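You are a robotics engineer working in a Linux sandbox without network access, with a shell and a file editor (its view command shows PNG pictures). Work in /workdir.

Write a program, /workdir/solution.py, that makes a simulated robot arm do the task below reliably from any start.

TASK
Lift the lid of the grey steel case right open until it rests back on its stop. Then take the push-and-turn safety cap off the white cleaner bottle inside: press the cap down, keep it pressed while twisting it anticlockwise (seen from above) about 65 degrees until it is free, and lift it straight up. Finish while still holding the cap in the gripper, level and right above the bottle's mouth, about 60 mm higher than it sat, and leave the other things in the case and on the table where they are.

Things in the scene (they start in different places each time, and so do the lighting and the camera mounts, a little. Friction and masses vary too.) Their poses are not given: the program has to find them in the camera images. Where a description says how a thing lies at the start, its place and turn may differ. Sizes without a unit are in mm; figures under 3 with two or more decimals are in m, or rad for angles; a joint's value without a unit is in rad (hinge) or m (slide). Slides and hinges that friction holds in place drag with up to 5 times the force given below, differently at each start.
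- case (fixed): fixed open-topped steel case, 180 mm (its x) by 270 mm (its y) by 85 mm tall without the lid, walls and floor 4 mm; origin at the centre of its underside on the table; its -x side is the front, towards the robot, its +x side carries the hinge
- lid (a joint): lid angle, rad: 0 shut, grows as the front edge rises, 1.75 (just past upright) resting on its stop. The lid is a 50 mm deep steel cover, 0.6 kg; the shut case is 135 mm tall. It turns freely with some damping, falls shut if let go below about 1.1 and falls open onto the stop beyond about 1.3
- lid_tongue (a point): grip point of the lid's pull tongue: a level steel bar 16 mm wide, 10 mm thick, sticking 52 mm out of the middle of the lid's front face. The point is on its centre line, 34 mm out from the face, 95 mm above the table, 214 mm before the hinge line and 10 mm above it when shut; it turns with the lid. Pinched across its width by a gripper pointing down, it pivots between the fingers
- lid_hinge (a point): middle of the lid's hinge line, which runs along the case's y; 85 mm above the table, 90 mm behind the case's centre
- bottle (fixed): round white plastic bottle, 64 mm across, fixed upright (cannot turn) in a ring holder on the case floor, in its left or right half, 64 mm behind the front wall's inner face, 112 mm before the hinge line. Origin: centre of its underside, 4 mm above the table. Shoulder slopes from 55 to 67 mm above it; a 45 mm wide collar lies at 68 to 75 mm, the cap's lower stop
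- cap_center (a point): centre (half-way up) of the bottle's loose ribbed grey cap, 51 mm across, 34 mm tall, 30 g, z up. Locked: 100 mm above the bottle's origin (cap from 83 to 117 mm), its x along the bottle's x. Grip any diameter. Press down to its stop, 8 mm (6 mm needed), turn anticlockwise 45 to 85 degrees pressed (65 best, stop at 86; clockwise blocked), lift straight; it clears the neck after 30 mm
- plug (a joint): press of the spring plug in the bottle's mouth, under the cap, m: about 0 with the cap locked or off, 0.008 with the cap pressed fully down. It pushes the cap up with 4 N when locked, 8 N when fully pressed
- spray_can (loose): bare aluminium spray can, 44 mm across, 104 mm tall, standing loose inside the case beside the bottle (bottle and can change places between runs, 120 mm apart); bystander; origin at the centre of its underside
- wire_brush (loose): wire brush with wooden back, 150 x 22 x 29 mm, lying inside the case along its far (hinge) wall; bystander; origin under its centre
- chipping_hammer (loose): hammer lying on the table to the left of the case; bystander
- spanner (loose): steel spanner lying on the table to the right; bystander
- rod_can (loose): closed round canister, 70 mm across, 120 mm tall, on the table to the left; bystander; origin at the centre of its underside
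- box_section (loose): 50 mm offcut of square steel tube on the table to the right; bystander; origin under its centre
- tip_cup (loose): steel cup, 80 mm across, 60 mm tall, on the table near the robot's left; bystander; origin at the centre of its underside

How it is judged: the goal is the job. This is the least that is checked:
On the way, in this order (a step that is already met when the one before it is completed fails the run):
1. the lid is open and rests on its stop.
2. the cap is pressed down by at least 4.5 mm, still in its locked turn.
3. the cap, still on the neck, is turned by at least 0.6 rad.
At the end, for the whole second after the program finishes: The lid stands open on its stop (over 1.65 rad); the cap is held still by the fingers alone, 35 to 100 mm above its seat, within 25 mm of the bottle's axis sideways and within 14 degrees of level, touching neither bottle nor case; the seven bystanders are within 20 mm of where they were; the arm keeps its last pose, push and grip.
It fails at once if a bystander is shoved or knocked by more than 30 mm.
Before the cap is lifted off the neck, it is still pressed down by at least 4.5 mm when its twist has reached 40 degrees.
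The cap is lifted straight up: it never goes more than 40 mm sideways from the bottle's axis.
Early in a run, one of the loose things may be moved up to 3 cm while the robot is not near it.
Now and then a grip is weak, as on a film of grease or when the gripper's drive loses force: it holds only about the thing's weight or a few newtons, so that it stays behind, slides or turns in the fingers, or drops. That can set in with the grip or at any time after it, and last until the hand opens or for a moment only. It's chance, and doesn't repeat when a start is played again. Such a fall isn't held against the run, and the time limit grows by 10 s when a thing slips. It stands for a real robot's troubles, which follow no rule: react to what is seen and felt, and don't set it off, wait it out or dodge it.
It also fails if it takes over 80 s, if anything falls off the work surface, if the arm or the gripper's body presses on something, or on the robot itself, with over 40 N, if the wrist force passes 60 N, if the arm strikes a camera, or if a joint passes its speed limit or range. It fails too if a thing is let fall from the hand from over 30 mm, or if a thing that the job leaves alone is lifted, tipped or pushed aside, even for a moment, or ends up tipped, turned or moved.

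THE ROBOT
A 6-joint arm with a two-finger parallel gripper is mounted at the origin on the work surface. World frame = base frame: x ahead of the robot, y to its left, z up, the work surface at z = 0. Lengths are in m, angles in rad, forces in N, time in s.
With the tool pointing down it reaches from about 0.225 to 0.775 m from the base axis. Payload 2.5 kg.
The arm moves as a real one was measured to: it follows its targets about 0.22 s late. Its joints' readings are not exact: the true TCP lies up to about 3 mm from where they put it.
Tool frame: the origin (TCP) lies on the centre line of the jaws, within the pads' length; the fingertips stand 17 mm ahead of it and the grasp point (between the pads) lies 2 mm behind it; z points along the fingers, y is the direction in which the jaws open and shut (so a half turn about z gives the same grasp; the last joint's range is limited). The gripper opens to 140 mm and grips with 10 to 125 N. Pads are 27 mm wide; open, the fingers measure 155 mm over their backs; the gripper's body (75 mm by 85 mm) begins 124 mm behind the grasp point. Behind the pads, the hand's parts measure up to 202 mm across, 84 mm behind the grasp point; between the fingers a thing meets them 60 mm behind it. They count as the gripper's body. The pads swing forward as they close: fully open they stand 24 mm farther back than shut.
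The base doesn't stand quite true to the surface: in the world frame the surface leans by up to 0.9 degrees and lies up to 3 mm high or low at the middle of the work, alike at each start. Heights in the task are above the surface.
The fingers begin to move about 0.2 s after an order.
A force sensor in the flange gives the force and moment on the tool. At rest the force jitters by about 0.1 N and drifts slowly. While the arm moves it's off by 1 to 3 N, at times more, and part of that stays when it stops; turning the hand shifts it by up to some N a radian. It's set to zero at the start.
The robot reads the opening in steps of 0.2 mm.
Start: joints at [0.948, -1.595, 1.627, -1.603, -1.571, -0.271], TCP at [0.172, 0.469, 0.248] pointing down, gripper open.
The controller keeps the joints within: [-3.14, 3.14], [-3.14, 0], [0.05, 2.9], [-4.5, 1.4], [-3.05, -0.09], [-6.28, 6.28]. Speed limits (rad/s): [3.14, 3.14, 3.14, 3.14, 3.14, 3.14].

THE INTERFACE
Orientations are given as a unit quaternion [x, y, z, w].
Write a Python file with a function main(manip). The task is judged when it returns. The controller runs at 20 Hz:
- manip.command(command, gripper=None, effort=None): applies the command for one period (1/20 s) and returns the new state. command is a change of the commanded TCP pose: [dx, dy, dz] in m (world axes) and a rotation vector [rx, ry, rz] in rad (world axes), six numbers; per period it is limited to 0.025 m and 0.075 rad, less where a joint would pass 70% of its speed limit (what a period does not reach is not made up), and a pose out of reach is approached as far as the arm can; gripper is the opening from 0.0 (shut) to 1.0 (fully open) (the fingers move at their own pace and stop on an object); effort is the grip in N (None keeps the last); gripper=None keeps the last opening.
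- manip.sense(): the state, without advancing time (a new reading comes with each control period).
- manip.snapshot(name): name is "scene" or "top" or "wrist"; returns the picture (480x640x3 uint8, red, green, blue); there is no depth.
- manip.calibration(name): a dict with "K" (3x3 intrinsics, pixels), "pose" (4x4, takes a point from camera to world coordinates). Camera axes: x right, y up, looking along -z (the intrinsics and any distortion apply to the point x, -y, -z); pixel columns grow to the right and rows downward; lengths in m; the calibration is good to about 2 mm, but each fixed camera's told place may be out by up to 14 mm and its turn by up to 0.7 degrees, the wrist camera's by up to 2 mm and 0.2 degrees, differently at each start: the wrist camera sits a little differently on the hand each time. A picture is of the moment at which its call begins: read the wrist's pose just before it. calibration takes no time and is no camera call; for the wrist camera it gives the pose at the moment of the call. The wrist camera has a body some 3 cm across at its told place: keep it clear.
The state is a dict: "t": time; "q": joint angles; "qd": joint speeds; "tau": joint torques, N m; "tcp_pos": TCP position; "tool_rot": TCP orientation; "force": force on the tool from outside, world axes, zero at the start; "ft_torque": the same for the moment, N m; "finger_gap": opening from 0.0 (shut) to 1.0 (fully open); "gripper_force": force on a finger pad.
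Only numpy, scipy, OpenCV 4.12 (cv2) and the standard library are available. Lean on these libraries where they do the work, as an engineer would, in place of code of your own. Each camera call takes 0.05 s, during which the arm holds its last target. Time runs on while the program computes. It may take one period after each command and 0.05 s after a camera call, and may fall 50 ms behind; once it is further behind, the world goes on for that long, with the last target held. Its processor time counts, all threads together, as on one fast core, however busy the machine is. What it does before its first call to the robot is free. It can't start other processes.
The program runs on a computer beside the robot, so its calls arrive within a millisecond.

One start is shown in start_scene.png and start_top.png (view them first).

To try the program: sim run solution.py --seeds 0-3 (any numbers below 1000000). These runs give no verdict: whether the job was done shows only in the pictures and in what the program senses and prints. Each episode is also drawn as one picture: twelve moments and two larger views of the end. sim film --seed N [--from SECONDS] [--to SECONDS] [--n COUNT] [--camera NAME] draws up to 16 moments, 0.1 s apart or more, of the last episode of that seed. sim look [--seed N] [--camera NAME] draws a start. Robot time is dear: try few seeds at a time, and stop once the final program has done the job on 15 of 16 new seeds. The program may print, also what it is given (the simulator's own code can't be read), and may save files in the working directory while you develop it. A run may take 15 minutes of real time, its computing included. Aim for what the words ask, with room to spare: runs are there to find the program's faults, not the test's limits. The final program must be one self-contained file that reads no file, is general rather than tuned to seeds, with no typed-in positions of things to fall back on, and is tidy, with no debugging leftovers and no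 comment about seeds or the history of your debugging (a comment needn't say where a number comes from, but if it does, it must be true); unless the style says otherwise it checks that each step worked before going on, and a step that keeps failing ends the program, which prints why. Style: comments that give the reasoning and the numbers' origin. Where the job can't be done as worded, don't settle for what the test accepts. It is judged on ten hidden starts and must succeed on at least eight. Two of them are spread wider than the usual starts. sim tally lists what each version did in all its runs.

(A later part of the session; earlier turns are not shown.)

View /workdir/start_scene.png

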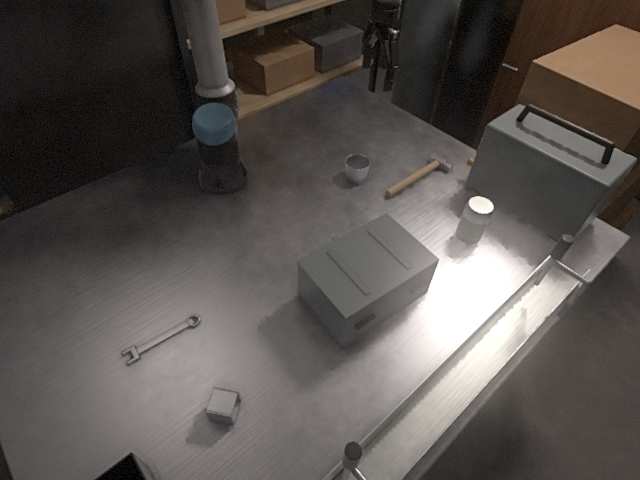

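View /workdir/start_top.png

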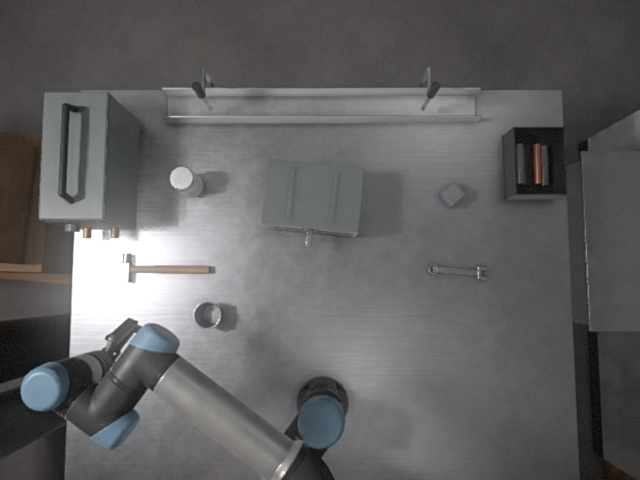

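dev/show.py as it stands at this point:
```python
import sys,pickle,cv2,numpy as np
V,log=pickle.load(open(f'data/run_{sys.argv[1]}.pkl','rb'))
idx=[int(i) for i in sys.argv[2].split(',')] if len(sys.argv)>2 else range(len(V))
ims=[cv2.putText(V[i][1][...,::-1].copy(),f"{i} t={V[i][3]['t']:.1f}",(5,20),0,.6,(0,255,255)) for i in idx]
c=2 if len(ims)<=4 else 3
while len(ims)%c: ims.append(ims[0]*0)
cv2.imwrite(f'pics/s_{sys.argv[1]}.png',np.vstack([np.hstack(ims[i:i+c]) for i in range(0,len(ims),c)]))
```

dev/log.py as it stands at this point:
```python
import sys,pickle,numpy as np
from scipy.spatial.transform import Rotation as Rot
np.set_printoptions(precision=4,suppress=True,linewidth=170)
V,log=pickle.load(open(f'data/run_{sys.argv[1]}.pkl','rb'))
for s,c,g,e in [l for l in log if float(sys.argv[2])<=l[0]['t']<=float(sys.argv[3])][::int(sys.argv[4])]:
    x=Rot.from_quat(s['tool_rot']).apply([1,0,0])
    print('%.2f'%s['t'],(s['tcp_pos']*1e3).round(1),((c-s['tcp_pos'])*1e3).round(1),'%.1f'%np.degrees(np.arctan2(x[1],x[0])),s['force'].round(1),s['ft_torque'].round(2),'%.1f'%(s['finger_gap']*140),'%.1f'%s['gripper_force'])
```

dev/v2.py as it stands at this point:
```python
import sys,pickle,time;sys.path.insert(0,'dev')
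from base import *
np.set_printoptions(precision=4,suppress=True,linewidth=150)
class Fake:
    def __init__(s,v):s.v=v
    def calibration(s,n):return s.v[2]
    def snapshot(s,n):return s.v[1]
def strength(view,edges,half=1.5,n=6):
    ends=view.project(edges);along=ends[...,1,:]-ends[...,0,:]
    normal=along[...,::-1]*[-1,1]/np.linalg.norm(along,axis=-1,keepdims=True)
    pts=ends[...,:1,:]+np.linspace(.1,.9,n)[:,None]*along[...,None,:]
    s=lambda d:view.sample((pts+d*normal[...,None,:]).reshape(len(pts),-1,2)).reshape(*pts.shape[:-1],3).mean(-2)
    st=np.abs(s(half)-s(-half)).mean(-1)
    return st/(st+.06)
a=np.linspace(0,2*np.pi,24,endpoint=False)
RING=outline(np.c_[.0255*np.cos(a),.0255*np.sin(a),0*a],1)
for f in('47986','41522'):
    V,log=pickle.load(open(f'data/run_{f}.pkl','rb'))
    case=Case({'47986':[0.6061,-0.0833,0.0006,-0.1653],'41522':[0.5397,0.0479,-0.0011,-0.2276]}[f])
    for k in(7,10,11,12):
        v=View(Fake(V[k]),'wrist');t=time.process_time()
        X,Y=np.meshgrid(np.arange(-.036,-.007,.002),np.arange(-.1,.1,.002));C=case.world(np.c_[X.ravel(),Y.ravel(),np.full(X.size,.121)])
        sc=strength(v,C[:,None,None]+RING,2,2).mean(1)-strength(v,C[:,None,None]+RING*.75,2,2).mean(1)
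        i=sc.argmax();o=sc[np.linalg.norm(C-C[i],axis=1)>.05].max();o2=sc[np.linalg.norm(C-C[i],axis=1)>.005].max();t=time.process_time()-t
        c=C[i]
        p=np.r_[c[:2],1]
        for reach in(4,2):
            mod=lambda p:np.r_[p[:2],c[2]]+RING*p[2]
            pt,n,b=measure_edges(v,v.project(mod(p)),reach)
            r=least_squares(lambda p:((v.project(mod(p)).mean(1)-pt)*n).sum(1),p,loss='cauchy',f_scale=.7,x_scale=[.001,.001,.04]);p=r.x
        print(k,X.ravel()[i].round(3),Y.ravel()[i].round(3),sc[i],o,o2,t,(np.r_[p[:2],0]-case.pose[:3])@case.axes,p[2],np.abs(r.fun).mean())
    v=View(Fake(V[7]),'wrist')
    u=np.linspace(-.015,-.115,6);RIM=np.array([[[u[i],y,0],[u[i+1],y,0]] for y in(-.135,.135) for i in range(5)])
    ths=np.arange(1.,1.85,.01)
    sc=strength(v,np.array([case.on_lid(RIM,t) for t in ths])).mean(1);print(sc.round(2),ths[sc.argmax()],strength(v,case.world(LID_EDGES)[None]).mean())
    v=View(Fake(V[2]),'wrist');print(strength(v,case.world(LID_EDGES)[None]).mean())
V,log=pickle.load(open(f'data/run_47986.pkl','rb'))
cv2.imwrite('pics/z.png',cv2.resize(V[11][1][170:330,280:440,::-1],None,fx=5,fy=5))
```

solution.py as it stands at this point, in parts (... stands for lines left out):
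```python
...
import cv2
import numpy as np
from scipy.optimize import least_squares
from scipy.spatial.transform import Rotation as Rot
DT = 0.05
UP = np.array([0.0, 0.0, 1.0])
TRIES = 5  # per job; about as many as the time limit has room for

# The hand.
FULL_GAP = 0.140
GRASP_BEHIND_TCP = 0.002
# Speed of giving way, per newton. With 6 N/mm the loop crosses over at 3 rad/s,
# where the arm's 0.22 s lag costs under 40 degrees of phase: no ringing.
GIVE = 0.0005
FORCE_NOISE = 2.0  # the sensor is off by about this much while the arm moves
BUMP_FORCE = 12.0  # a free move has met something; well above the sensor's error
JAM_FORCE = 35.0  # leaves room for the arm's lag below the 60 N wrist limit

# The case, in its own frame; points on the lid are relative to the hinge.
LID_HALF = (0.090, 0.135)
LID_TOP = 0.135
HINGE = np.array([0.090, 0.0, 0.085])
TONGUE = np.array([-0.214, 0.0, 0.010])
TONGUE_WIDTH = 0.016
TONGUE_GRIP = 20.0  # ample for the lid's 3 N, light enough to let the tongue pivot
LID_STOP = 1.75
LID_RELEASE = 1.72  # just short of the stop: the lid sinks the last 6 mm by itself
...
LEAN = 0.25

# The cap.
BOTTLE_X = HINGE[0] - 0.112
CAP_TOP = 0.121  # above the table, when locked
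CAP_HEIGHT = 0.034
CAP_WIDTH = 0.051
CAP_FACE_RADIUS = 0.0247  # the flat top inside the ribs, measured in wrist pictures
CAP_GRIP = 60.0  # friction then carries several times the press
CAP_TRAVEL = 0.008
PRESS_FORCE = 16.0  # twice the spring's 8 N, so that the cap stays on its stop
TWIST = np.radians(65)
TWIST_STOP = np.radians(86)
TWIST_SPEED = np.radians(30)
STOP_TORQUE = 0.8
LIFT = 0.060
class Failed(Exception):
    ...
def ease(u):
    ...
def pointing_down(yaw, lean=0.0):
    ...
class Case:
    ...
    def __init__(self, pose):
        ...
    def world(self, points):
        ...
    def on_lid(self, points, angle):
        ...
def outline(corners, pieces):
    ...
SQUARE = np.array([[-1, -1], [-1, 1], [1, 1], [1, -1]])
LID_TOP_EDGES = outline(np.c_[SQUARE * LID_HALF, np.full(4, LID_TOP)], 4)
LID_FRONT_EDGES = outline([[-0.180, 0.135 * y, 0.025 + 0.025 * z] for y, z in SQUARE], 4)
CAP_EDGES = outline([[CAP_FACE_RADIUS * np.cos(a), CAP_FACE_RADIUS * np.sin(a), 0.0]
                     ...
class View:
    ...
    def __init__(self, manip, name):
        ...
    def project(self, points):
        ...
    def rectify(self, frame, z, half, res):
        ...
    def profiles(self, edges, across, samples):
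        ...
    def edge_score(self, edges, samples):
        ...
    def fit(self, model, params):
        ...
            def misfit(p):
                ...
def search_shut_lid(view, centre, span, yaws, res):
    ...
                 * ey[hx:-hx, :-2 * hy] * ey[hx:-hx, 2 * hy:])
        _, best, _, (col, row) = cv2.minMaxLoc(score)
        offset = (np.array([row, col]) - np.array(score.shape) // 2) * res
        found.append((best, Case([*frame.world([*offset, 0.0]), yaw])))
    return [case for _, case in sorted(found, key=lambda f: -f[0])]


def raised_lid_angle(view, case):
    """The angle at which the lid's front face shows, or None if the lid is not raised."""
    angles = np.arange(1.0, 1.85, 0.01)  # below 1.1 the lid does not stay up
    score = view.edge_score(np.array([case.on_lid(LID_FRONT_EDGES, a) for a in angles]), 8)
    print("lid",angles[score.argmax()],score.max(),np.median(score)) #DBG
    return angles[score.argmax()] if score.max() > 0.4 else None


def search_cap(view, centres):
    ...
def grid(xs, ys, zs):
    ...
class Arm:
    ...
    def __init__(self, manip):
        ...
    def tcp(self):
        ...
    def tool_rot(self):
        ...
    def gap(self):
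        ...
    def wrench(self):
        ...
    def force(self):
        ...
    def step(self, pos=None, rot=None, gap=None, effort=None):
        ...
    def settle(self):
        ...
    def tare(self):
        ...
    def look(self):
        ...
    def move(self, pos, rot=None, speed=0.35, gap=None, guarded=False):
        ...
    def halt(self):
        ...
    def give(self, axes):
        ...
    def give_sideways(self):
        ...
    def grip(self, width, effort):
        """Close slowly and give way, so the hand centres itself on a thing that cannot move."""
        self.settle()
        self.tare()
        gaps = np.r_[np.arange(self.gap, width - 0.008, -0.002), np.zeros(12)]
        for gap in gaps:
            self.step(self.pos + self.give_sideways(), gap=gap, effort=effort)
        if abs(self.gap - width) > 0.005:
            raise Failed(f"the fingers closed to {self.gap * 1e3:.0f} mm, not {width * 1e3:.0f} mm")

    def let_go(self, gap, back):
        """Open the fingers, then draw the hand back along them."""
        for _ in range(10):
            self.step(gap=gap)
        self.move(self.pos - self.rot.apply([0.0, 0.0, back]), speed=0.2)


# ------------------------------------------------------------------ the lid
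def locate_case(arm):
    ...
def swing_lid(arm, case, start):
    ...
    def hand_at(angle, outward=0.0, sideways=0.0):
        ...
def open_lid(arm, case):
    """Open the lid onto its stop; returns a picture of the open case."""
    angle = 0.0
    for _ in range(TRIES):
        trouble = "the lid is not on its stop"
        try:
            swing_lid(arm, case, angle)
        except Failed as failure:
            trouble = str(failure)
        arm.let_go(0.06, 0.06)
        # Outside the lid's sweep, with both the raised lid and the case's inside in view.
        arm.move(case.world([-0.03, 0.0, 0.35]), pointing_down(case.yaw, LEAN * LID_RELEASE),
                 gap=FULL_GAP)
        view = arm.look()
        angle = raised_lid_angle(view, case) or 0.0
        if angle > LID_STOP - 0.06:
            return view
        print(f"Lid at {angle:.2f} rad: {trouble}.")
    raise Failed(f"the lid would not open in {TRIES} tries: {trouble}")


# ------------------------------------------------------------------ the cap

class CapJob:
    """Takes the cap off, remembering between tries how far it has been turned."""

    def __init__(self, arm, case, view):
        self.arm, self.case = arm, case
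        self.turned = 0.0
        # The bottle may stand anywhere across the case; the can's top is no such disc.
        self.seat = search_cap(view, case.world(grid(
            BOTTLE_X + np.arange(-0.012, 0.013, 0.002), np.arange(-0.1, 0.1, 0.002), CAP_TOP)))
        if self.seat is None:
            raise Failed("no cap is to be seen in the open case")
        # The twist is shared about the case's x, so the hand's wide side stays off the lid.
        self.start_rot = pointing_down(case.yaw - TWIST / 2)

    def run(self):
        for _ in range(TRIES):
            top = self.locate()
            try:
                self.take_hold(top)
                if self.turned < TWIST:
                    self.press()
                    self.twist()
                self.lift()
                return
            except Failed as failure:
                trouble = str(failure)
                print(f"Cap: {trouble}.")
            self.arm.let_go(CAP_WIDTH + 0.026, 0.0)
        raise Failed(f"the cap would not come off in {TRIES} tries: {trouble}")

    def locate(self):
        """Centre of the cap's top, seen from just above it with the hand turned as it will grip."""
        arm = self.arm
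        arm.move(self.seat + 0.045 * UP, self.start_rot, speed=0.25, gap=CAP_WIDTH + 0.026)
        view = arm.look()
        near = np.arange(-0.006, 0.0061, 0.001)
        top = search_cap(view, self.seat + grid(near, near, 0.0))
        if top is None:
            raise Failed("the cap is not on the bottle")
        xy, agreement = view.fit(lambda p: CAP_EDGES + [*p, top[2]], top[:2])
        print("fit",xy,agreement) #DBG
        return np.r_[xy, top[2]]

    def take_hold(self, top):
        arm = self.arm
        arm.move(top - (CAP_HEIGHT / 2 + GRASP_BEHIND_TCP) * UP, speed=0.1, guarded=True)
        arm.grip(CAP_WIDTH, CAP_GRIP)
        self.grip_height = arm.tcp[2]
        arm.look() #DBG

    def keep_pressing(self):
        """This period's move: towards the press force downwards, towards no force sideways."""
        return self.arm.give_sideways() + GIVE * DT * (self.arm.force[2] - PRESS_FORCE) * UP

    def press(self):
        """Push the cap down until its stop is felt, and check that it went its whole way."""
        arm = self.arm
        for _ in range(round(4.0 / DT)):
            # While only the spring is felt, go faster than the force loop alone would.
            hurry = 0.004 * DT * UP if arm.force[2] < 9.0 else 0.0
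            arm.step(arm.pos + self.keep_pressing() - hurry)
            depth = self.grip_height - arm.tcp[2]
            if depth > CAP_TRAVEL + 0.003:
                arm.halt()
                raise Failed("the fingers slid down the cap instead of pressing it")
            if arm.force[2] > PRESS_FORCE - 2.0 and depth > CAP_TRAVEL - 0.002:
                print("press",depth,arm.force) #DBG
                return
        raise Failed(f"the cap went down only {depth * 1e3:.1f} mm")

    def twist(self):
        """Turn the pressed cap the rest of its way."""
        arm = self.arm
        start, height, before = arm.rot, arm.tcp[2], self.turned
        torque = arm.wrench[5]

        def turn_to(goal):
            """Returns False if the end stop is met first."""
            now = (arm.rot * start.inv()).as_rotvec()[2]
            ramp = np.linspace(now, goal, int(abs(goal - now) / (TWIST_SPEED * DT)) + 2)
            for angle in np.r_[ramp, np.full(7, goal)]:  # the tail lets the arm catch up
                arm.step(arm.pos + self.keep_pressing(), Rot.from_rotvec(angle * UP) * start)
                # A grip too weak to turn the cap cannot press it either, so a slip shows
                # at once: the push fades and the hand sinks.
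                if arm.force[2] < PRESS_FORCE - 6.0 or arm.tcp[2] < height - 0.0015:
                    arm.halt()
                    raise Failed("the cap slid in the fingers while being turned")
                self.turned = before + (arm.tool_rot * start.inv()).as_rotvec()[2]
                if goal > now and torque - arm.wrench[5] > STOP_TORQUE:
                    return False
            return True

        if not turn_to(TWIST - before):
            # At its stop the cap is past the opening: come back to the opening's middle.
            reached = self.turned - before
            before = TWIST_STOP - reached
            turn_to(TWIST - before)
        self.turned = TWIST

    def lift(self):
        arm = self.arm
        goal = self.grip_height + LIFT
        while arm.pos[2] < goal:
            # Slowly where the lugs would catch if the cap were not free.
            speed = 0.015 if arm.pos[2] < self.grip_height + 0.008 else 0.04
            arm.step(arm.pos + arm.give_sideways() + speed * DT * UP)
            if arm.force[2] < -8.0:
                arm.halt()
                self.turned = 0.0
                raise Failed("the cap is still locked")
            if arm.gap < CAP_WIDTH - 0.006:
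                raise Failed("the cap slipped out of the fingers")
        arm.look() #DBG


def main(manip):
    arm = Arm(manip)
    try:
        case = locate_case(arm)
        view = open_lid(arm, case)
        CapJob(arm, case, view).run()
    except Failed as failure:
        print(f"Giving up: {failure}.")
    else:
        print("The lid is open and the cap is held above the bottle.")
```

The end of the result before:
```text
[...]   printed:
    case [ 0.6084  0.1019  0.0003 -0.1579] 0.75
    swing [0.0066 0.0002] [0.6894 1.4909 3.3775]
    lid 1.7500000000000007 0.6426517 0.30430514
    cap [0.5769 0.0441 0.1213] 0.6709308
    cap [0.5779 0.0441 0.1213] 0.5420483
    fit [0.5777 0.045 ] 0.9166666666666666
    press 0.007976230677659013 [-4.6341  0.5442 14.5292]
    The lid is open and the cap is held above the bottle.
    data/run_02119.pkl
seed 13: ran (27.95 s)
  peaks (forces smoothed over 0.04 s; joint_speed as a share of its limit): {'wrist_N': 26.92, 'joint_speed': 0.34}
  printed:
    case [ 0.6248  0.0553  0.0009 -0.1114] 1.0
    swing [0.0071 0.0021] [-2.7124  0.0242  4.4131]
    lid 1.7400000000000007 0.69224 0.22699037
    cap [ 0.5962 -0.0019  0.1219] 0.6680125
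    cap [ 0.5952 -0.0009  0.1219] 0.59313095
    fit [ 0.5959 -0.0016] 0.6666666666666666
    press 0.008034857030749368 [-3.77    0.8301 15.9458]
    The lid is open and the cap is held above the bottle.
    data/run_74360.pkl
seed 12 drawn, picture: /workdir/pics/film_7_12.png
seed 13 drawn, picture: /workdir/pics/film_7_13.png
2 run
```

```bash
cd /workdir; python3 dev/show.py 02119; python3 dev/log.py 02119 17.5 29 2
```

View /workdir/pics/s_02119.png

View /workdir/pics/film_7_13.png

```text
17.50 [577.6  44.9 104.2] [ 0.1  0.  -1.9] -41.5 [1.4 2.2 0.1] [-0.1   0.06  0.05] 77.0 0.0
17.60 [577.7  45.  103.1] [ 0.   0.  -0.8] -41.5 [1.8 2.  0.5] [-0.09  0.05  0.05] 77.0 0.0
17.70 [577.7  45.  102.7] [ 0.  -0.  -0.3] -41.5 [1.6 1.9 0.7] [-0.08  0.05  0.03] 77.0 0.0
17.80 [577.7  45.  102.5] [ 0.   0.  -0.1] -41.5 [1.5 2.4 0.6] [-0.09  0.05  0.05] 77.0 0.0
17.90 [577.7  45.  102.4] [ 0.  -0.  -0.1] -41.5 [1.5 2.2 0.4] [-0.09  0.04  0.05] 77.0 0.0
18.00 [577.7  45.  102.4] [ 0. -0. -0.] -41.5 [1.4 2.2 0.6] [-0.09  0.05  0.04] 77.0 0.0
18.10 [577.7  45.  102.4] [ 0. -0. -0.] -41.5 [1.4 2.5 0.5] [-0.09  0.05  0.05] 77.0 0.0
18.20 [577.7  45.  102.4] [-0.  0. -0.] -41.5 [1.5 2.4 0.3] [-0.09  0.04  0.05] 77.0 0.0
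18.30 [577.7  45.  102.3] [ 0. -0.  0.] -41.5 [1.6 2.3 0.5] [-0.1   0.04  0.05] 75.0 0.0
18.40 [577.7  45.  102.4] [-0. -0. -0.] -41.5 [1.5 2.3 0.4] [-0.09  0.03  0.06] 71.1 0.0
18.50 [577.7  45.  102.3] [0. 0. 0.] -41.5 [1.3 2.4 0.2] [-0.1   0.04  0.05] 67.1 0.0
18.60 [577.7  45.  102.3] [-0. -0.  0.] -41.5 [1.3 2.2 0.6] [-0.09  0.05  0.05] 63.1 0.0
18.70 [577.7  45.  102.3] [-0. -0.  0.] -41.5 [1.4 2.2 0.5] [-0.09  0.04  0.04] 59.1 0.0
18.80 [577.7  45.  102.4] [-0. -0. -0.] -41.5 [1.4 2.2 0.5] [-0.09  0.05  0.05] 55.0 0.0
18.90 [577.6  44.9 102.3] [0.1 0.1 0. ] -41.5 [0.1 1.  1.5] [-0.48  0.46  0.03] 51.1 0.8
19.00 [577.8  44.9 102.5] [-0.1  0.1 -0.2] -41.5 [0.6 1.9 4.5] [-0.2   0.46  0.04] 48.5 40.9
19.10 [577.8  44.9 102.6] [-0.1  0.1 -0.3] -41.5 [0.3 1.9 4.3] [-0.22  0.49  0.05] 47.9 59.1
19.20 [577.8  44.9 102.6] [-0.1  0.1 -0.3] -41.5 [0.5 1.7 4.5] [-0.22  0.49  0.05] 47.9 59.1
19.30 [577.8  44.9 102.6] [-0.1  0.1 -0.3] -41.5 [0.2 1.8 4.5] [-0.22  0.49  0.05] 47.9 59.1
19.40 [577.8  44.9 102.6] [-0.1  0.1 -0.3] -41.5 [0.3 1.8 4.2] [-0.22  0.49  0.03] 47.9 59.1
19.50 [577.8  44.9 102.6] [-0.1  0.1 -0.3] -41.5 [0.3 1.9 4.4] [-0.23  0.49  0.06] 47.9 59.1
19.65 [577.8  44.9 102.6] [-0.1  0.1 -0.8] -41.5 [0.3 1.9 4.3] [-0.22  0.49  0.04] 47.9 59.1
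19.75 [577.8  44.9 102.5] [-0.1  0.1 -1.6] -41.5 [0.4 1.9 4.4] [-0.21  0.5   0.05] 47.9 59.1
19.85 [577.8  44.9 101.9] [-0.1  0.1 -2.1] -41.5 [0.4 2.  4.5] [-0.23  0.52  0.04] 47.9 59.1
19.95 [577.8  44.9 101.2] [-0.1  0.1 -2.3] -41.5 [0.  2.2 4.9] [-0.25  0.55  0.05] 47.9 59.2
20.05 [577.8  44.9 100.3] [-0.1  0.1 -2.4] -41.5 [-0.3  2.2  5.7] [-0.27  0.6   0.06] 47.9 59.2
20.15 [577.8  44.9  99.3] [-0.1  0.1 -2.4] -41.5 [-0.5  1.9  6. ] [-0.28  0.67  0.06] 47.9 59.3
20.25 [577.8  44.8  98.4] [-0.1  0.1 -2.4] -41.5 [0.2 2.3 6.7] [-0.3   0.75  0.06] 47.9 59.3
20.35 [577.8  44.8  97.5] [-0.2  0.1 -2.4] -41.5 [-0.5  2.   6.9] [-0.28  0.79  0.05] 47.9 59.4
20.45 [577.8  44.8  96.6] [-0.2  0.1 -2.4] -41.5 [-0.7  2.   7.5] [-0.3   0.84  0.05] 47.9 59.4
20.55 [577.9  44.8  95.8] [-0.2  0.1 -2.4] -41.5 [-0.7  2.4  7.2] [-0.33  0.91  0.06] 47.9 59.5
20.65 [577.9  44.8  94.9] [-0.2  0.1 -2.4] -41.5 [-1.   2.4  7.9] [-0.35  0.92  0.08] 47.9 59.5
20.75 [578.1  44.8  94.6] [-0.5  0.2 -2.5] -41.5 [-4.   3.1 19.7] [-0.23  2.14  0.05] 47.9 60.6
20.85 [578.3  44.8  94.5] [-0.9  0.2 -2.1] -41.4 [-6.7  3.5 26.5] [-0.12  3.   -0.06] 47.9 61.3
20.95 [578.6  44.8  94.5] [-1.4  0.2 -1.7] -40.4 [-2.3  3.4 24.9] [-0.04  1.62 -0.05] 47.9 61.1
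21.05 [578.5  44.8  94.5] [-1.4  0.2 -1.3] -38.3 [-0.8  2.9 21.9] [ 0.    0.94 -0.03] 47.9 60.9
21.15 [578.4  44.8  94.6] [-1.3  0.1 -1.2] -35.8 [ 0.8  3.1 17.8] [ 0.04  0.33 -0.02] 47.9 60.5
21.25 [578.2  44.9  94.7] [-1.1  0.1 -1.2] -33.0 [ 0.8  2.9 15.7] [0.07 0.16 0.02] 47.9 60.3
21.35 [578.1  44.9  94.7] [-1.   0.1 -1.3] -30.1 [ 1.3  3.8 15.3] [0.1  0.26 0.  ] 47.9 60.2
21.45 [578.   44.9  94.7] [-0.9  0.  -1.3] -27.2 [ 0.6  3.7 14.7] [0.11 0.32 0.  ] 47.9 60.2
21.55 [578.   44.9  94.7] [-0.9  0.  -1.4] -24.3 [ 0.2  3.2 14.4] [ 0.1   0.42 -0.01] 47.9 60.2
21.65 [578.   44.9  94.7] [-0.9  0.1 -1.5] -21.3 [-0.1  2.9 16. ] [ 0.11  0.45 -0.01] 47.9 60.2
21.75 [578.   44.9  94.7] [-0.9  0.1 -1.5] -18.4 [-0.4  3.4 16.1] [ 0.07  0.47 -0.  ] 47.9 60.3
21.85 [578.1  44.9  94.7] [-1.   0.1 -1.5] -15.4 [-0.2  3.5 17. ] [ 0.08  0.47 -0.02] 47.9 60.3
21.95 [578.1  44.9  94.7] [-1.   0.1 -1.5] -12.5 [ 0.4  3.6 17.7] [ 0.07  0.47 -0.03] 47.9 60.3
22.05 [578.1  44.9  94.7] [-1.   0.1 -1.4] -9.5 [ 0.1  3.4 16.5] [ 0.05  0.44 -0.02] 47.9 60.4
22.15 [578.1  44.9  94.7] [-1.   0.1 -1.4] -6.6 [-0.2  3.2 17.1] [ 0.06  0.43 -0.03] 47.9 60.4
22.25 [578.1  44.9  94.7] [-1.   0.1 -1.4] -3.6 [-0.6  3.3 16.5] [ 0.03  0.4  -0.01] 47.9 60.4
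22.35 [578.1  44.9  94.7] [-1.   0.1 -1.5] -0.7 [-0.9  3.1 17.1] [ 0.02  0.4  -0.01] 47.9 60.4
22.45 [578.   44.9  94.7] [-1.   0.1 -1.4] 2.3 [-0.3  2.7 16.7] [ 0.03  0.43 -0.04] 47.9 60.4
22.55 [578.   44.9  94.7] [-1.   0.1 -1.5] 5.3 [-0.6  2.4 16. ] [ 0.03  0.4  -0.04] 47.9 60.4
22.65 [578.   44.9  94.7] [-1.   0.1 -1.5] 8.2 [-0.2  3.1 15.9] [ 0.01  0.43 -0.05] 47.9 60.4
22.75 [578.   44.9  94.7] [-1.   0.1 -1.5] 11.2 [-1.3  2.5 16.4] [ 0.01  0.4  -0.02] 47.9 60.4
22.85 [578.   44.9  94.7] [-1.   0.1 -1.5] 14.1 [-0.7  2.8 16.8] [-0.02  0.41 -0.02] 47.9 60.4
22.95 [578.   44.9  94.7] [-1.   0.1 -1.5] 17.1 [-0.9  2.5 16.4] [ 0.    0.39 -0.03] 47.9 60.4
23.05 [578.   44.8  94.7] [-1.   0.1 -1.5] 19.9 [-1.3  2.3 16.8] [-0.01  0.37 -0.02] 47.9 60.4
23.15 [578.   44.8  94.7] [-1.   0.1 -1.5] 21.8 [-1.4  2.3 16.6] [-0.03  0.35 -0.03] 47.9 60.4
23.25 [578.   44.8  94.7] [-1.1  0.1 -1.5] 22.7 [-0.9  2.4 16.2] [-0.05  0.3  -0.03] 47.9 60.3
23.35 [578.   44.8  94.7] [-1.1  0.1 -0.7] 23.1 [-0.7  2.  16.4] [-0.03  0.24 -0.03] 47.9 60.3
23.45 [577.9  44.8  94.8] [-1.   0.1  0.7] 23.3 [ 1.1  1.8 11.5] [-0.08 -0.32  0.01] 47.9 59.9
23.55 [577.6  44.9  95.2] [-0.7  0.1  1.8] 23.4 [1.1 1.7 7.1] [-0.1  -0.4   0.01] 47.9 59.6
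23.65 [577.5  44.9  96.2] [-0.6  0.1  2.2] 23.4 [1.4 1.9 6.2] [-0.11 -0.4   0.  ] 47.9 59.5
23.75 [577.5  44.9  97.5] [-0.6  0.1  2.4] 23.4 [1.3 1.8 5.8] [-0.1  -0.35 -0.01] 47.9 59.5
23.85 [577.4  44.9  98.9] [-0.5  0.1  2.6] 23.5 [1.5 1.8 4.6] [-0.11 -0.31 -0.02] 47.9 59.4
23.95 [577.4  44.9 100.3] [-0.5  0.1  2.7] 23.5 [1.1 2.  4.5] [-0.09 -0.27 -0.02] 47.9 59.4
24.05 [577.3  44.9 101.7] [-0.4  0.   2.7] 23.5 [1.  2.  3.6] [-0.09 -0.28 -0.  ] 47.9 59.3
24.15 [577.2  44.9 103.2] [-0.3  0.   2.8] 23.5 [0.5 2.2 2.8] [-0.1  -0.23 -0.01] 47.9 59.3
24.25 [577.   45.  104.4] [-0.1  0.   3.1] 23.5 [-0.4  2.  -0.8] [-0.1  -0.01  0.01] 47.9 59.4
24.35 [576.9  45.  105.7] [ 0.  -0.   3.3] 23.5 [-0.1  1.4 -0.1] [-0.07 -0.   -0.01] 47.9 59.4
24.45 [576.9  45.  107.2] [ 0.  -0.   3.3] 23.5 [-0.   1.4 -0.4] [-0.05 -0.02  0.01] 47.9 59.4
24.55 [576.9  45.  108.7] [ 0.  -0.   4.5] 23.5 [-0.3  1.9 -0.3] [-0.08 -0.01  0.  ] 47.9 59.4
24.65 [576.8  45.  110.6] [ 0.  -0.   6.7] 23.5 [ 0.2  1.8 -0.1] [-0.07 -0.   -0.  ] 47.9 59.4
24.75 [576.9  45.  113.4] [ 0.  -0.   7.8] 23.5 [-0.2  2.4  0.1] [-0.1  -0.01  0.01] 47.9 59.4
24.85 [576.9  45.  116.9] [ 0.  -0.   8.3] 23.5 [-0.8  2.  -0.7] [-0.08 -0.03  0.01] 47.9 59.4
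24.95 [576.9  45.  120.7] [-0.   0.   8.5] 23.5 [-0.1  2.3 -1. ] [-0.11 -0.01  0.01] 47.9 59.4
25.05 [576.9  45.  124.6] [-0.   0.   8.6] 23.5 [-0.3  1.5 -0.5] [-0.08 -0.02  0.  ] 47.9 59.4
25.15 [576.9  45.  128.6] [-0.   0.   8.6] 23.5 [-0.6  1.8 -1. ] [-0.1  -0.03  0.02] 47.9 59.4
25.25 [576.9  45.  132.6] [-0.   0.   8.7] 23.5 [-0.8  1.6 -0.8] [-0.08 -0.03  0.03] 47.9 59.4
25.35 [576.9  45.  136.6] [-0.   0.   8.7] 23.5 [-0.5  1.1 -1. ] [-0.08 -0.05  0.03] 47.9 59.4
25.45 [576.9  45.  140.6] [-0.   0.   8.7] 23.5 [-0.3  0.9 -0.4] [-0.06 -0.02  0.01] 47.9 59.4
25.55 [576.9  45.  144.6] [-0.   0.   8.7] 23.5 [-0.7  2.1  0.2] [-0.1  -0.03  0.01] 47.9 59.4
25.65 [576.9  45.  148.6] [-0.   0.   8.7] 23.5 [-0.5  2.1  0.2] [-0.09 -0.04  0.02] 47.9 59.4
25.75 [576.9  45.  152.6] [-0.   0.   8.7] 23.5 [-0.6  1.5 -0.9] [-0.09 -0.03  0.03] 47.9 59.4
25.85 [576.9  45.  156.6] [-0.   0.   6.7] 23.5 [-0.8  2.1 -0.2] [-0.11 -0.03  0.02] 47.9 59.4
25.95 [576.9  45.  160. ] [-0.1  0.   3.3] 23.5 [-0.6  2.  -0.1] [-0.09 -0.03  0.02] 47.9 59.4
26.05 [576.9  45.  161.8] [-0.   0.   1.4] 23.5 [-0.6  2.  -0.3] [-0.08 -0.02  0.02] 47.9 59.4
26.15 [576.9  45.  162.6] [-0.   0.   0.6] 23.5 [ 0.2  1.7 -0. ] [-0.07 -0.   -0.01] 47.9 59.4
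26.25 [576.9  45.  163. ] [-0.   0.   0.3] 23.5 [-0.1  1.2 -0.2] [-0.06 -0.01  0.01] 47.9 59.4
26.35 [576.8  45.  163.1] [ 0.  -0.   0.1] 23.5 [ 0.1  1.3 -0.2] [-0.06 -0.   -0.  ] 47.9 59.4
```

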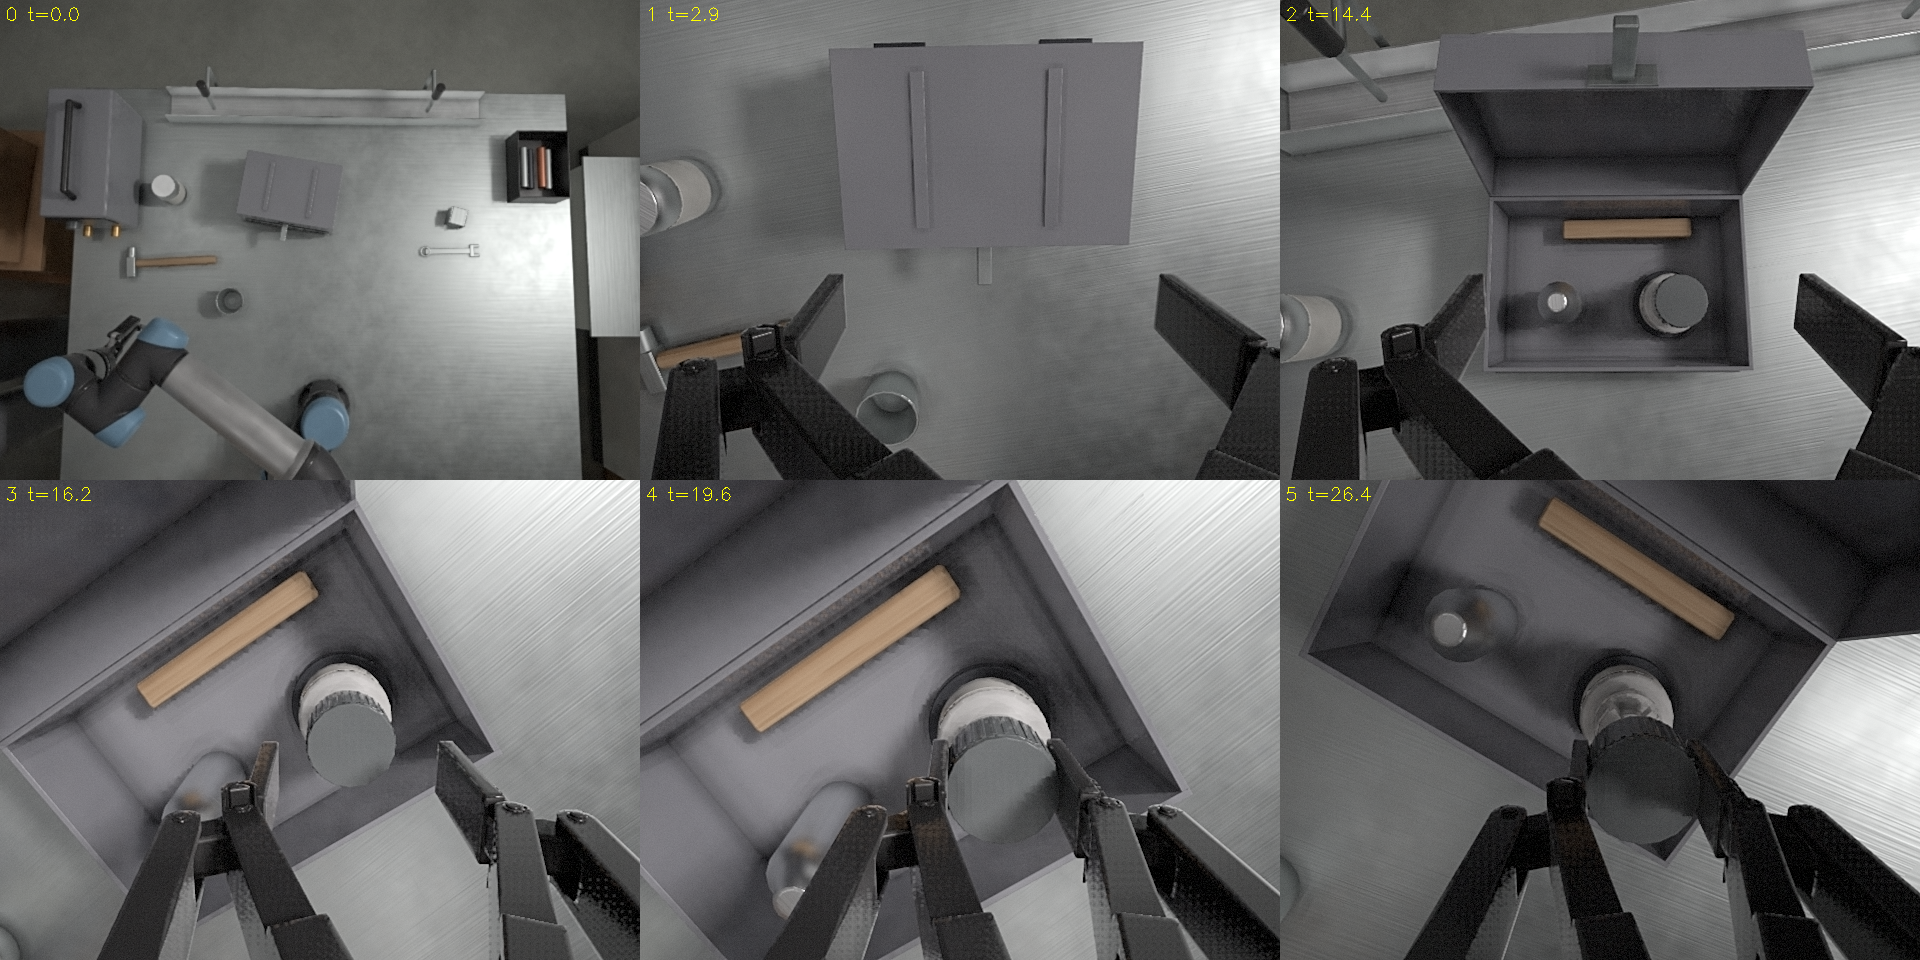

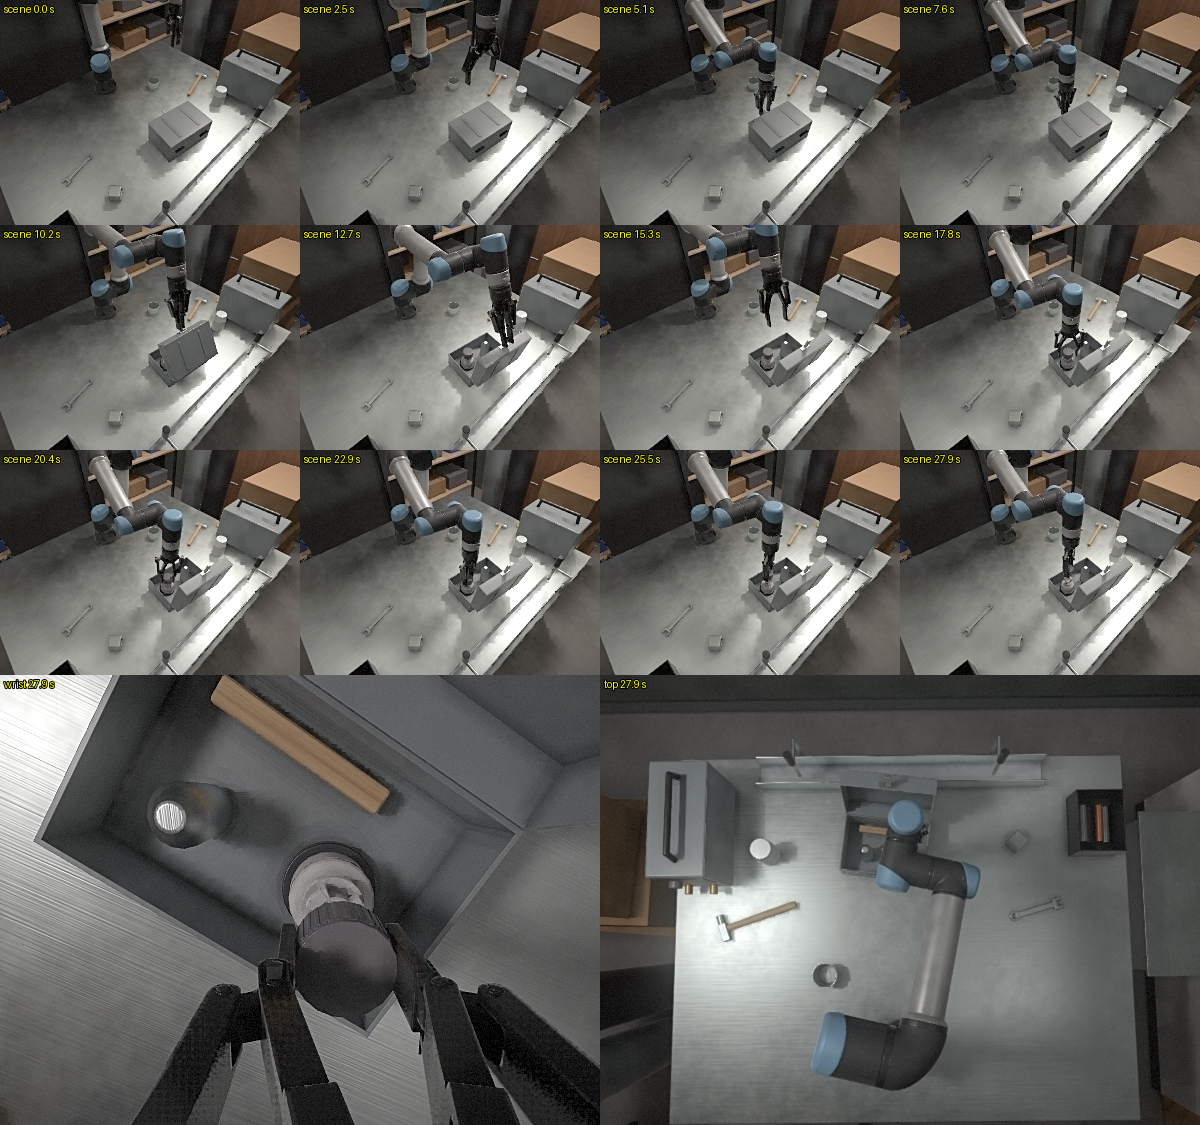

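```bash
cd /workdir; cat > dev/v3.py <<'E'
import sys,pickle,time;sys.path.insert(0,'.')
from solution import *
np.set_printoptions(precision=2,suppress=True,linewidth=200)
class Fake:
    def __init__(s,v):s.v=v
    def calibration(s,n):return s.v[2]
    def snapshot(s,n):return s.v[1]
for f,seat in(('02119',[.5777,.045,.1213]),('74360',[.5959,-.0016,.1219])):
    V,log=pickle.load(open(f'data/run_{f}.pkl','rb'))
    for k in (3,4,5):
        v=View(Fake(V[k]),'wrist');st=V[k][3]
        c=np.array(seat)
        if k>3:c[:2]=st['tcp_pos'][:2]
        zs=np.arange(-.01,.075,.002)
        d=v.pose[:2,3]-c[:2];front=CAP_EDGES[CAP_EDGES.mean(1)[:,:2]@d/np.linalg.norm(d)>.012]*1.03-[0,0,.034]
        C=(c+zs[:,None]*UP)[:,None,None]
        for name,sc in(('top',v.edge_score(C+CAP_EDGES,4)-v.edge_score(C+.75*CAP_EDGES,4)),('both',v.edge_score(C+np.r_[CAP_EDGES,front],4)-v.edge_score(C+.75*CAP_EDGES,4))):
            print(f,k,name,zs[sc.argmax()].round(3),(sc*100).astype(int))
E
python3 dev/v3.py
```

```text
02119 3 top 0.0 [39 37 42 51 51 53 51 46 36 31 26 17  9  4  8  5  7  2  6  0  2  0  3  0  1  1  6 12 12  7  8  9 -2  1 -5  1 -7 -3 -2 -2  1  0  0]
02119 3 both 0.0 [37 39 47 55 56 57 56 52 44 41 36 25 19 15 18 14 12  8  9  8 12  2 14 13 13 13 16 18 18 13  9  9 -1  1 -5  1 -6 -3 -2  0  2  0  1]
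02119 4 top 0.0 [25 22 22 21 35 39 29  7 14  6 -4 -6  6  0  2  6  5 16 16 18 18 14  9  4  8 -2  8  4 13 -1  0  1  1  0 -7 -6 -2 -1  0 -4 -3 -4 -2]
02119 4 both 0.0 [ 23  20  24  27  41  44  36  18  18  11   1  -2  10   6   6   7   7  16  18  19  24  20  16  15  16  -3   8   4  11  -3  -3  -3  -3  -3 -10 -10  -6  -5  -4  -9  -3  -5  -7]
02119 5 top 0.06 [  3   7   0   0  -4  -5  -5  -2  14  20  12  21   8  11  16  16  27  33  27  16   8   3  -1  -2 -12   2   4   3   3  18  12  21  19  17  28  37  35  33  28  18   9   4   8]
02119 5 both 0.06 [  4   5   0  -1  -4  -2  -2   1  14  20  12  20   8  11  14  13  21  28  23  15   9   4   2   0 -10   0   1   3   7  20  15  23  20  21  32  41  40  37  29  17   8   2   5]
74360 3 top 0.002 [ 29  31  31  36  54  57  59  46  42  30  16   7  -2 -12  -6  -1   4  13  10  10   5   6  -5   5   4   5  11  14  12  18   7   2  -4  -4  -4  -3  -6  -2  -1   1  -1  -5  -3]
74360 3 both 0.002 [31 34 37 41 55 57 59 51 47 35 20  7 -2 -8 -2  3 12 21 20 17 13 16  5 17 18 18 23 24 19 22 10  6 -1 -2 -1 -1 -4  0  0  0 -1 -6 -4]
74360 4 top 0.0 [ 14  16  18  22  47  50  38  22  13   7  -4  -9   0   0   0  -2   6   4  16  14  15  21  13  11  16   9   5   3   9   9   1   5   0  -4   2  -6   0  -4 -11  -5  -7 -10  -6]
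74360 4 both 0.0 [ 16  16  20  26  46  50  42  29  16   9  -5 -11  -2   0   0  -1   6   3  18  15  19  22  15  19  21  15   8   2   6   4   0   4   1  -3   3  -6   0  -4 -11  -7  -8 -11  -4]
74360 5 top 0.06 [ -2   0  -2 -13 -13  -9  -2  -5   2   8  12   9  12   9  18  28  25  21  27  19   7   1   9   2   3  -2   0  11  16  18  27  30  25  37  45  46  37  27  21  26   8   3   0]
74360 5 both 0.06 [ -3   0   0 -11 -12 -10  -3  -5   4   9  13  11  14  12  19  26  25  20  25  19  10   4  11   5   5   0   2  12  18  20  25  28  25  38  48  48  41  33  22  23   3   2  -1]
```

```bash
cd /workdir; python3 - <<'E'
s=open('solution.py').read()
def rep(a,b):
    global s
    assert s.count(a)==1,a
    s=s.replace(a,b)
rep('''GIVE = 0.0005
''','''GIVE = 0.0005
PRESS_GIVE = 0.0003  # the same for pressing down, where the arm is stiffer (about 11 N/mm)
''')
a=s.index('def raised_lid_angle');b=s.index('def grid(')
s=s[:a]+'''def lid_angle(view, case):
    """The lid is either shut or raised past about 1.1; take whichever the picture shows best."""
    angles = np.r_[0.0, np.arange(1.0, 1.85, 0.01)]
    outlines = [case.world(LID_TOP_EDGES)] + [case.on_lid(LID_FRONT_EDGES, a) for a in angles[1:]]
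    score = view.edge_score(np.array(outlines), 8)
    print("lid",angles[score.argmax()],score[0],score[1:].max()) #DBG
    return angles[score.argmax()]


def search_cap(view, centres, least):
    """The one of `centres` that best fits the cap's top, or None if it scores under `least`.

    The cap is a sharp rim round a blank face, with the lower edge of its skirt
    showing on the camera's side. In wrist pictures it scored 0.55 to 0.7 on the
    bottle and 0.4 to 0.5 in the shade of the fingers, other places about 0.25.
    """
    sight = view.pose[:2, 3] - centres[:, :2].mean(axis=0)
    facing = CAP_EDGES.mean(axis=1)[:, :2] @ sight > 0.5 * CAP_FACE_RADIUS * np.linalg.norm(sight)
    skirt = CAP_EDGES[facing] * (CAP_WIDTH / 2 / CAP_FACE_RADIUS) - CAP_HEIGHT * UP
    at = centres[:, None, None]
    score = (view.edge_score(at + np.r_[CAP_EDGES, skirt], 4)
             - view.edge_score(at + 0.75 * CAP_EDGES, 4))
    print("cap",centres[score.argmax()],score.max()) #DBG
    return centres[score.argmax()] if score.max() > least else None


'''+s[b:]
rep("angle = raised_lid_angle(view, case) or 0.0","angle = lid_angle(view, case)")
a=s.index('class CapJob');b=s.index('    def twist(self)')
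s=s[:a]+'''class CapJob:
    """Takes the cap off, remembering between tries how far it has been turned."""

    def __init__(self, arm, case, view):
        self.arm = arm
        self.turned = 0.0
        self.grip_height = None
        # The twist is shared about the case's x, so the hand's wide side stays off the lid.
        self.start_rot = pointing_down(case.yaw - TWIST / 2)
        # The bottle may stand anywhere across the case; the can's top is no such disc.
        places = grid(BOTTLE_X + np.arange(-0.008, 0.009, 0.002), np.arange(-0.1, 0.1, 0.002), CAP_TOP)
        self.seat = search_cap(view, case.world(places), 0.35)
        if self.seat is None:
            raise Failed("no cap is to be seen in the open case")
        # A close look, turned as the hand will grip, so that the arm's own errors cancel.
        view = self.look_from_above()
        near = np.arange(-0.006, 0.0061, 0.001)
        top = search_cap(view, self.seat + grid(near, near, 0.0), 0.3)
        if top is None:
            raise Failed("the cap does not show from close by")
        xy, _ = view.fit(lambda p: CAP_EDGES + [*p, top[2]], top[:2])
        print("fit",xy,_) #DBG
        self.seat = np.r_[xy, top[2]]  # centre of the locked cap's top

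    def run(self):
        for attempt in range(TRIES):
            top = self.start_again() if attempt else self.seat
            try:
                self.take_hold(top)
                if self.turned < TWIST:
                    self.press()
                    self.twist()
                self.lift()
                self.check_held()
                return
            except Failed as failure:
                trouble = str(failure)
                print(f"Cap: {trouble}.")
        raise Failed(f"the cap would not come off in {TRIES} tries: {trouble}")

    def look_from_above(self):
        self.arm.move(self.seat + 0.045 * UP, self.start_rot, speed=0.25, gap=CAP_CLEAR_GAP)
        return self.arm.look()

    def start_again(self):
        """Set the cap back on the neck if it is still in the hand, let go and see where it sits."""
        arm = self.arm
        if self.grip_height is not None:
            while arm.gap > CAP_HELD_GAP and arm.pos[2] > self.grip_height:
                arm.step(arm.pos + arm.give_sideways() - 0.025 * DT * UP)
                if arm.force[2] > 3.0:  # it has come to rest
                    arm.halt()
                    break
        self.grip_height = None
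        arm.let_go(CAP_CLEAR_GAP, 0.0)
        # A dropped cap may have caught anywhere along the neck's 30 mm.
        heights = np.arange(-CAP_TRAVEL, 0.033, 0.001)
        top = search_cap(self.look_from_above(), self.seat + grid(0.0, 0.0, heights), 0.3)
        if top is None:
            raise Failed("the cap has fallen off the bottle")
        return top

    def take_hold(self, top):
        arm = self.arm
        arm.move(top - (CAP_HEIGHT / 2 + GRASP_BEHIND_TCP) * UP, speed=0.1, guarded=True)
        arm.grip(CAP_WIDTH, CAP_GRIP)
        self.grip_height = arm.tcp[2]
        self.top_over_tcp = top[2] - arm.tcp[2]

    def keep_pressing(self):
        """This period's move: towards the press force downwards, towards no force sideways."""
        return self.arm.give_sideways() + PRESS_GIVE * DT * (self.arm.force[2] - PRESS_FORCE) * UP

    def press(self):
        """Push the cap down until its stop is felt, and check that it went its whole way."""
        arm = self.arm
        for _ in range(round(4.0 / DT)):
            # Over the spring's travel, go faster than the force loop alone would.
            on_spring = arm.pos[2] > self.grip_height - CAP_TRAVEL + 0.001 and arm.force[2] < 9.0
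            arm.step(arm.pos + self.keep_pressing() - on_spring * 0.005 * DT * UP)
            depth = self.grip_height - arm.tcp[2]
            if depth > CAP_TRAVEL + 0.003:
                arm.halt()
                raise Failed("the fingers slid down the cap instead of pressing it")
            if arm.force[2] > PRESS_FORCE - 2.0 and depth > CAP_TRAVEL - 0.002:
                print("press",depth,arm.force) #DBG
                return
        raise Failed(f"the cap went down only {depth * 1e3:.1f} mm")

'''+s[b:]
a=s.index('    def lift(self)');b=s.index('def main(')
s=s[:a]+'''    def lift(self):
        arm = self.arm
        goal = self.seat[2] + LIFT - self.top_over_tcp
        while arm.pos[2] < goal:
            # Slowly where the lugs would catch if the cap were not free.
            speed = 0.015 if arm.pos[2] < self.grip_height + 0.008 else 0.04
            arm.step(arm.pos + arm.give_sideways() + speed * DT * UP)
            if arm.force[2] < -8.0:
                arm.halt()
                self.turned = 0.0  # how far it got is unknown; the twist's stop will tell
                raise Failed("the cap is still locked")
            self.feel_grip()

    def feel_grip(self):
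        if self.arm.gap < CAP_HELD_GAP:
            raise Failed("the cap slipped out of the fingers")
        if self.arm.state["gripper_force"] < CAP_GRIP / 2:
            raise Failed("the grip lost its force")

    def check_held(self):
        """The cap's 0.3 N cannot be felt, so look whether it came all the way up with the hand."""
        arm = self.arm
        view = arm.look()
        self.feel_grip()
        # Lower than this range the cap would be out of the fingers.
        heights = arm.tcp[2] + self.top_over_tcp + np.arange(-0.028, 0.009, 0.001)
        top = search_cap(view, grid(*arm.tcp[:2], heights), 0.2)
        if top is None:
            raise Failed("the cap does not show level between the fingers")
        if top[2] - self.seat[2] < LIFT - 0.006:
            raise Failed("the cap has slid down in the fingers")


'''+s[b:]
rep('''CAP_GRIP = 60.0''','''CAP_CLEAR_GAP = CAP_WIDTH + 0.026  # clears the cap amply, and also the can and the walls
CAP_HELD_GAP = 0.042  # gripping the cap the opening reads 48 mm, as the fingers flex
CAP_GRIP = 60.0''')
rep("if abs(self.gap - width) > 0.005:","if abs(self.gap - width) > 0.007:")
rep('''        self.move(self.pos - self.rot.apply([0.0, 0.0, back]), speed=0.2)
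''','')
rep('''    def let_go(self, gap, back):
        """Open the fingers, then draw the hand back along them."""
''','''    def let_go(self, gap):
        """Open the fingers and give them time to get there."""
''')
rep("arm.let_go(CAP_CLEAR_GAP, 0.0)","arm.let_go(CAP_CLEAR_GAP)")
rep("        arm.let_go(0.06, 0.06)\n","        arm.let_go(0.06)\n        arm.move(arm.pos - arm.rot.apply([0.0, 0.0, 0.06]), speed=0.2)\n")
open('solution.py','w').write(s)
E
cat > dev/inj.py <<'E'

# ---- fault injection: list of (phase, occurrence, delay, gap_mm, duration) ----
_cmd=_Rec.command; _ph={'n':{},'cur':None,'t0':0,'g':1.0,'act':None}
def _wrap(o,name):
    f=getattr(o,name) if not isinstance(o,dict) else o[name]
    def g(*a,**k):
        _ph['n'][name]=_ph['n'].get(name,0)+1;_ph['cur']=(name,_ph['n'][name]);_ph['t0']=_ph.get('t',0)
        print('  >',name,round(_ph['t0'],1));return f(*a,**k)
    if isinstance(o,dict):o[name]=g
    else:setattr(o,name,g)
for _n in('press','twist','lift','start_again'):_wrap(CapJob,_n)
_wrap(globals(),'swing_lid')
def _command(s,c,gripper=None,effort=None):
    t=_ph['t']=s.m.sense()['t']
    if gripper is not None:
        _ph['g']=gripper
        if gripper>.4:_ph['act']=None
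    for f in list(FAULTS):
        if _ph['cur']==f[:2] and t-_ph['t0']>=f[2]:
            FAULTS.remove(f);_ph['act']=(f[3]/140,t+f[4]);print('  ! fault',f,round(t,2))
    a=_ph['act']
    return _cmd(s,c,a[0] if a and t<a[1] else _ph['g'],effort)
_Rec.command=_command
E
mk(){ (cat solution.py dev/rec.py; echo "FAULTS=$1"; cat dev/inj.py) > dev/t.py; }
mk "[('swing_lid',1,6.2,22,.5),('twist',1,.8,52,.3),('lift',1,2.4,56,.4)]"; sim run dev/t.py --seeds 14
mk "[('press',1,0,51,99),('lift',1,2.0,52,.1)]"; sed -i 's/        self.turned = 0.0$/        self.turned = -0.55/' dev/t.py; sim run dev/t.py --seeds 15
```

```text
seed 14: ran (69.1 s)
  peaks (forces smoothed over 0.04 s; joint_speed as a share of its limit): {'wrist_N': 27.93, 'joint_speed': 0.34}
  printed:
    case [0.6278 0.0213 0.0023 0.1915] 0.6875
      > swing_lid 3.2
      ! fault ('swing_lid', 1, 6.2, 22, 0.5) 9.4
    lid 0.0 0.73286563 0.42534864
    Lid at 0.00 rad: the tongue slipped out of the fingers.
      > swing_lid 12.2
    swing [0.0065 0.0006] [ 0.7565 -2.9823  3.8937]
    lid 1.7400000000000007 0.24875996 0.7352201
    cap [0.5932 0.0737 0.1233] 0.6628131
    cap [0.5962 0.0757 0.1233] 0.65314126
    fit [0.5962 0.0758] 0.8333333333333334
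      > press 28.8
    press 0.007903714333332396 [-4.3711 -0.1877 14.6759]
      > twist 30.4
      ! fault ('twist', 1, 0.8, 52, 0.3) 31.25
    Cap: the cap slid in the fingers while being turned.
      > start_again 31.6
    cap [0.5962 0.0758 0.1153] 0.65796196
      > press 36.7
    Cap: the cap went down only 3.2 mm.
      > start_again 40.7
    cap [0.5962 0.0758 0.1153] 0.64604306
      > press 45.8
    Cap: the cap went down only 3.2 mm.
      > start_again 49.8
    cap [0.5962 0.0758 0.1153] 0.6472155
      > press 54.8
    Cap: the cap went down only 3.2 mm.
      > start_again 58.8
    cap [0.5962 0.0758 0.1153] 0.6405381
      > press 63.8
    Cap: the cap went down only 3.2 mm.
    Giving up: the cap would not come off in 5 tries: the cap went down only 3.2 mm.
    data/run_99352.pkl
seed 14 drawn, picture: /workdir/pics/film_8_14.png
1 run
seed 15: ran (48.25 s)
  peaks (forces smoothed over 0.04 s; joint_speed as a share of its limit): {'wrist_N': 20.53, 'joint_speed': 0.33}
  printed:
    case [ 0.5926  0.0303  0.0012 -0.2203] 0.875
      > swing_lid 3.0
    swing [ 0.0085 -0.0017] [-0.6529 -0.3593  4.4139]
    lid 1.7500000000000007 0.341596 0.67616236
    cap [0.5819 0.0922 0.1222] 0.6236067
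    cap [0.5869 0.0932 0.1222] 0.6927169
    fit [0.587  0.0927] 0.875
      > press 19.6
      ! fault ('press', 1, 0, 51, 99) 19.7
    Cap: the fingers slid down the cap instead of pressing it.
      > start_again 21.5
    cap [0.587  0.0927 0.1212] 0.6695257
      > press 26.4
    press 0.007562568564600539 [-3.96   -1.5546 14.0829]
      > twist 28.1
      > lift 32.7
      ! fault ('lift', 1, 2.0, 52, 0.1) 34.7
    Cap: the grip lost its force.
      > start_again 34.9
    cap [0.587  0.0927 0.1352] 0.33851403
      > lift 41.1
    cap [0.5859 0.0919 0.1556] 0.1837334
    Cap: the cap does not show level between the fingers.
      > start_again 43.2
    cap [0.587  0.0927 0.1372] 0.2885725
    Giving up: the cap has fallen off the bottle.
    data/run_60982.pkl
seed 15 drawn, picture: /workdir/pics/film_9_15.png
1 run
```

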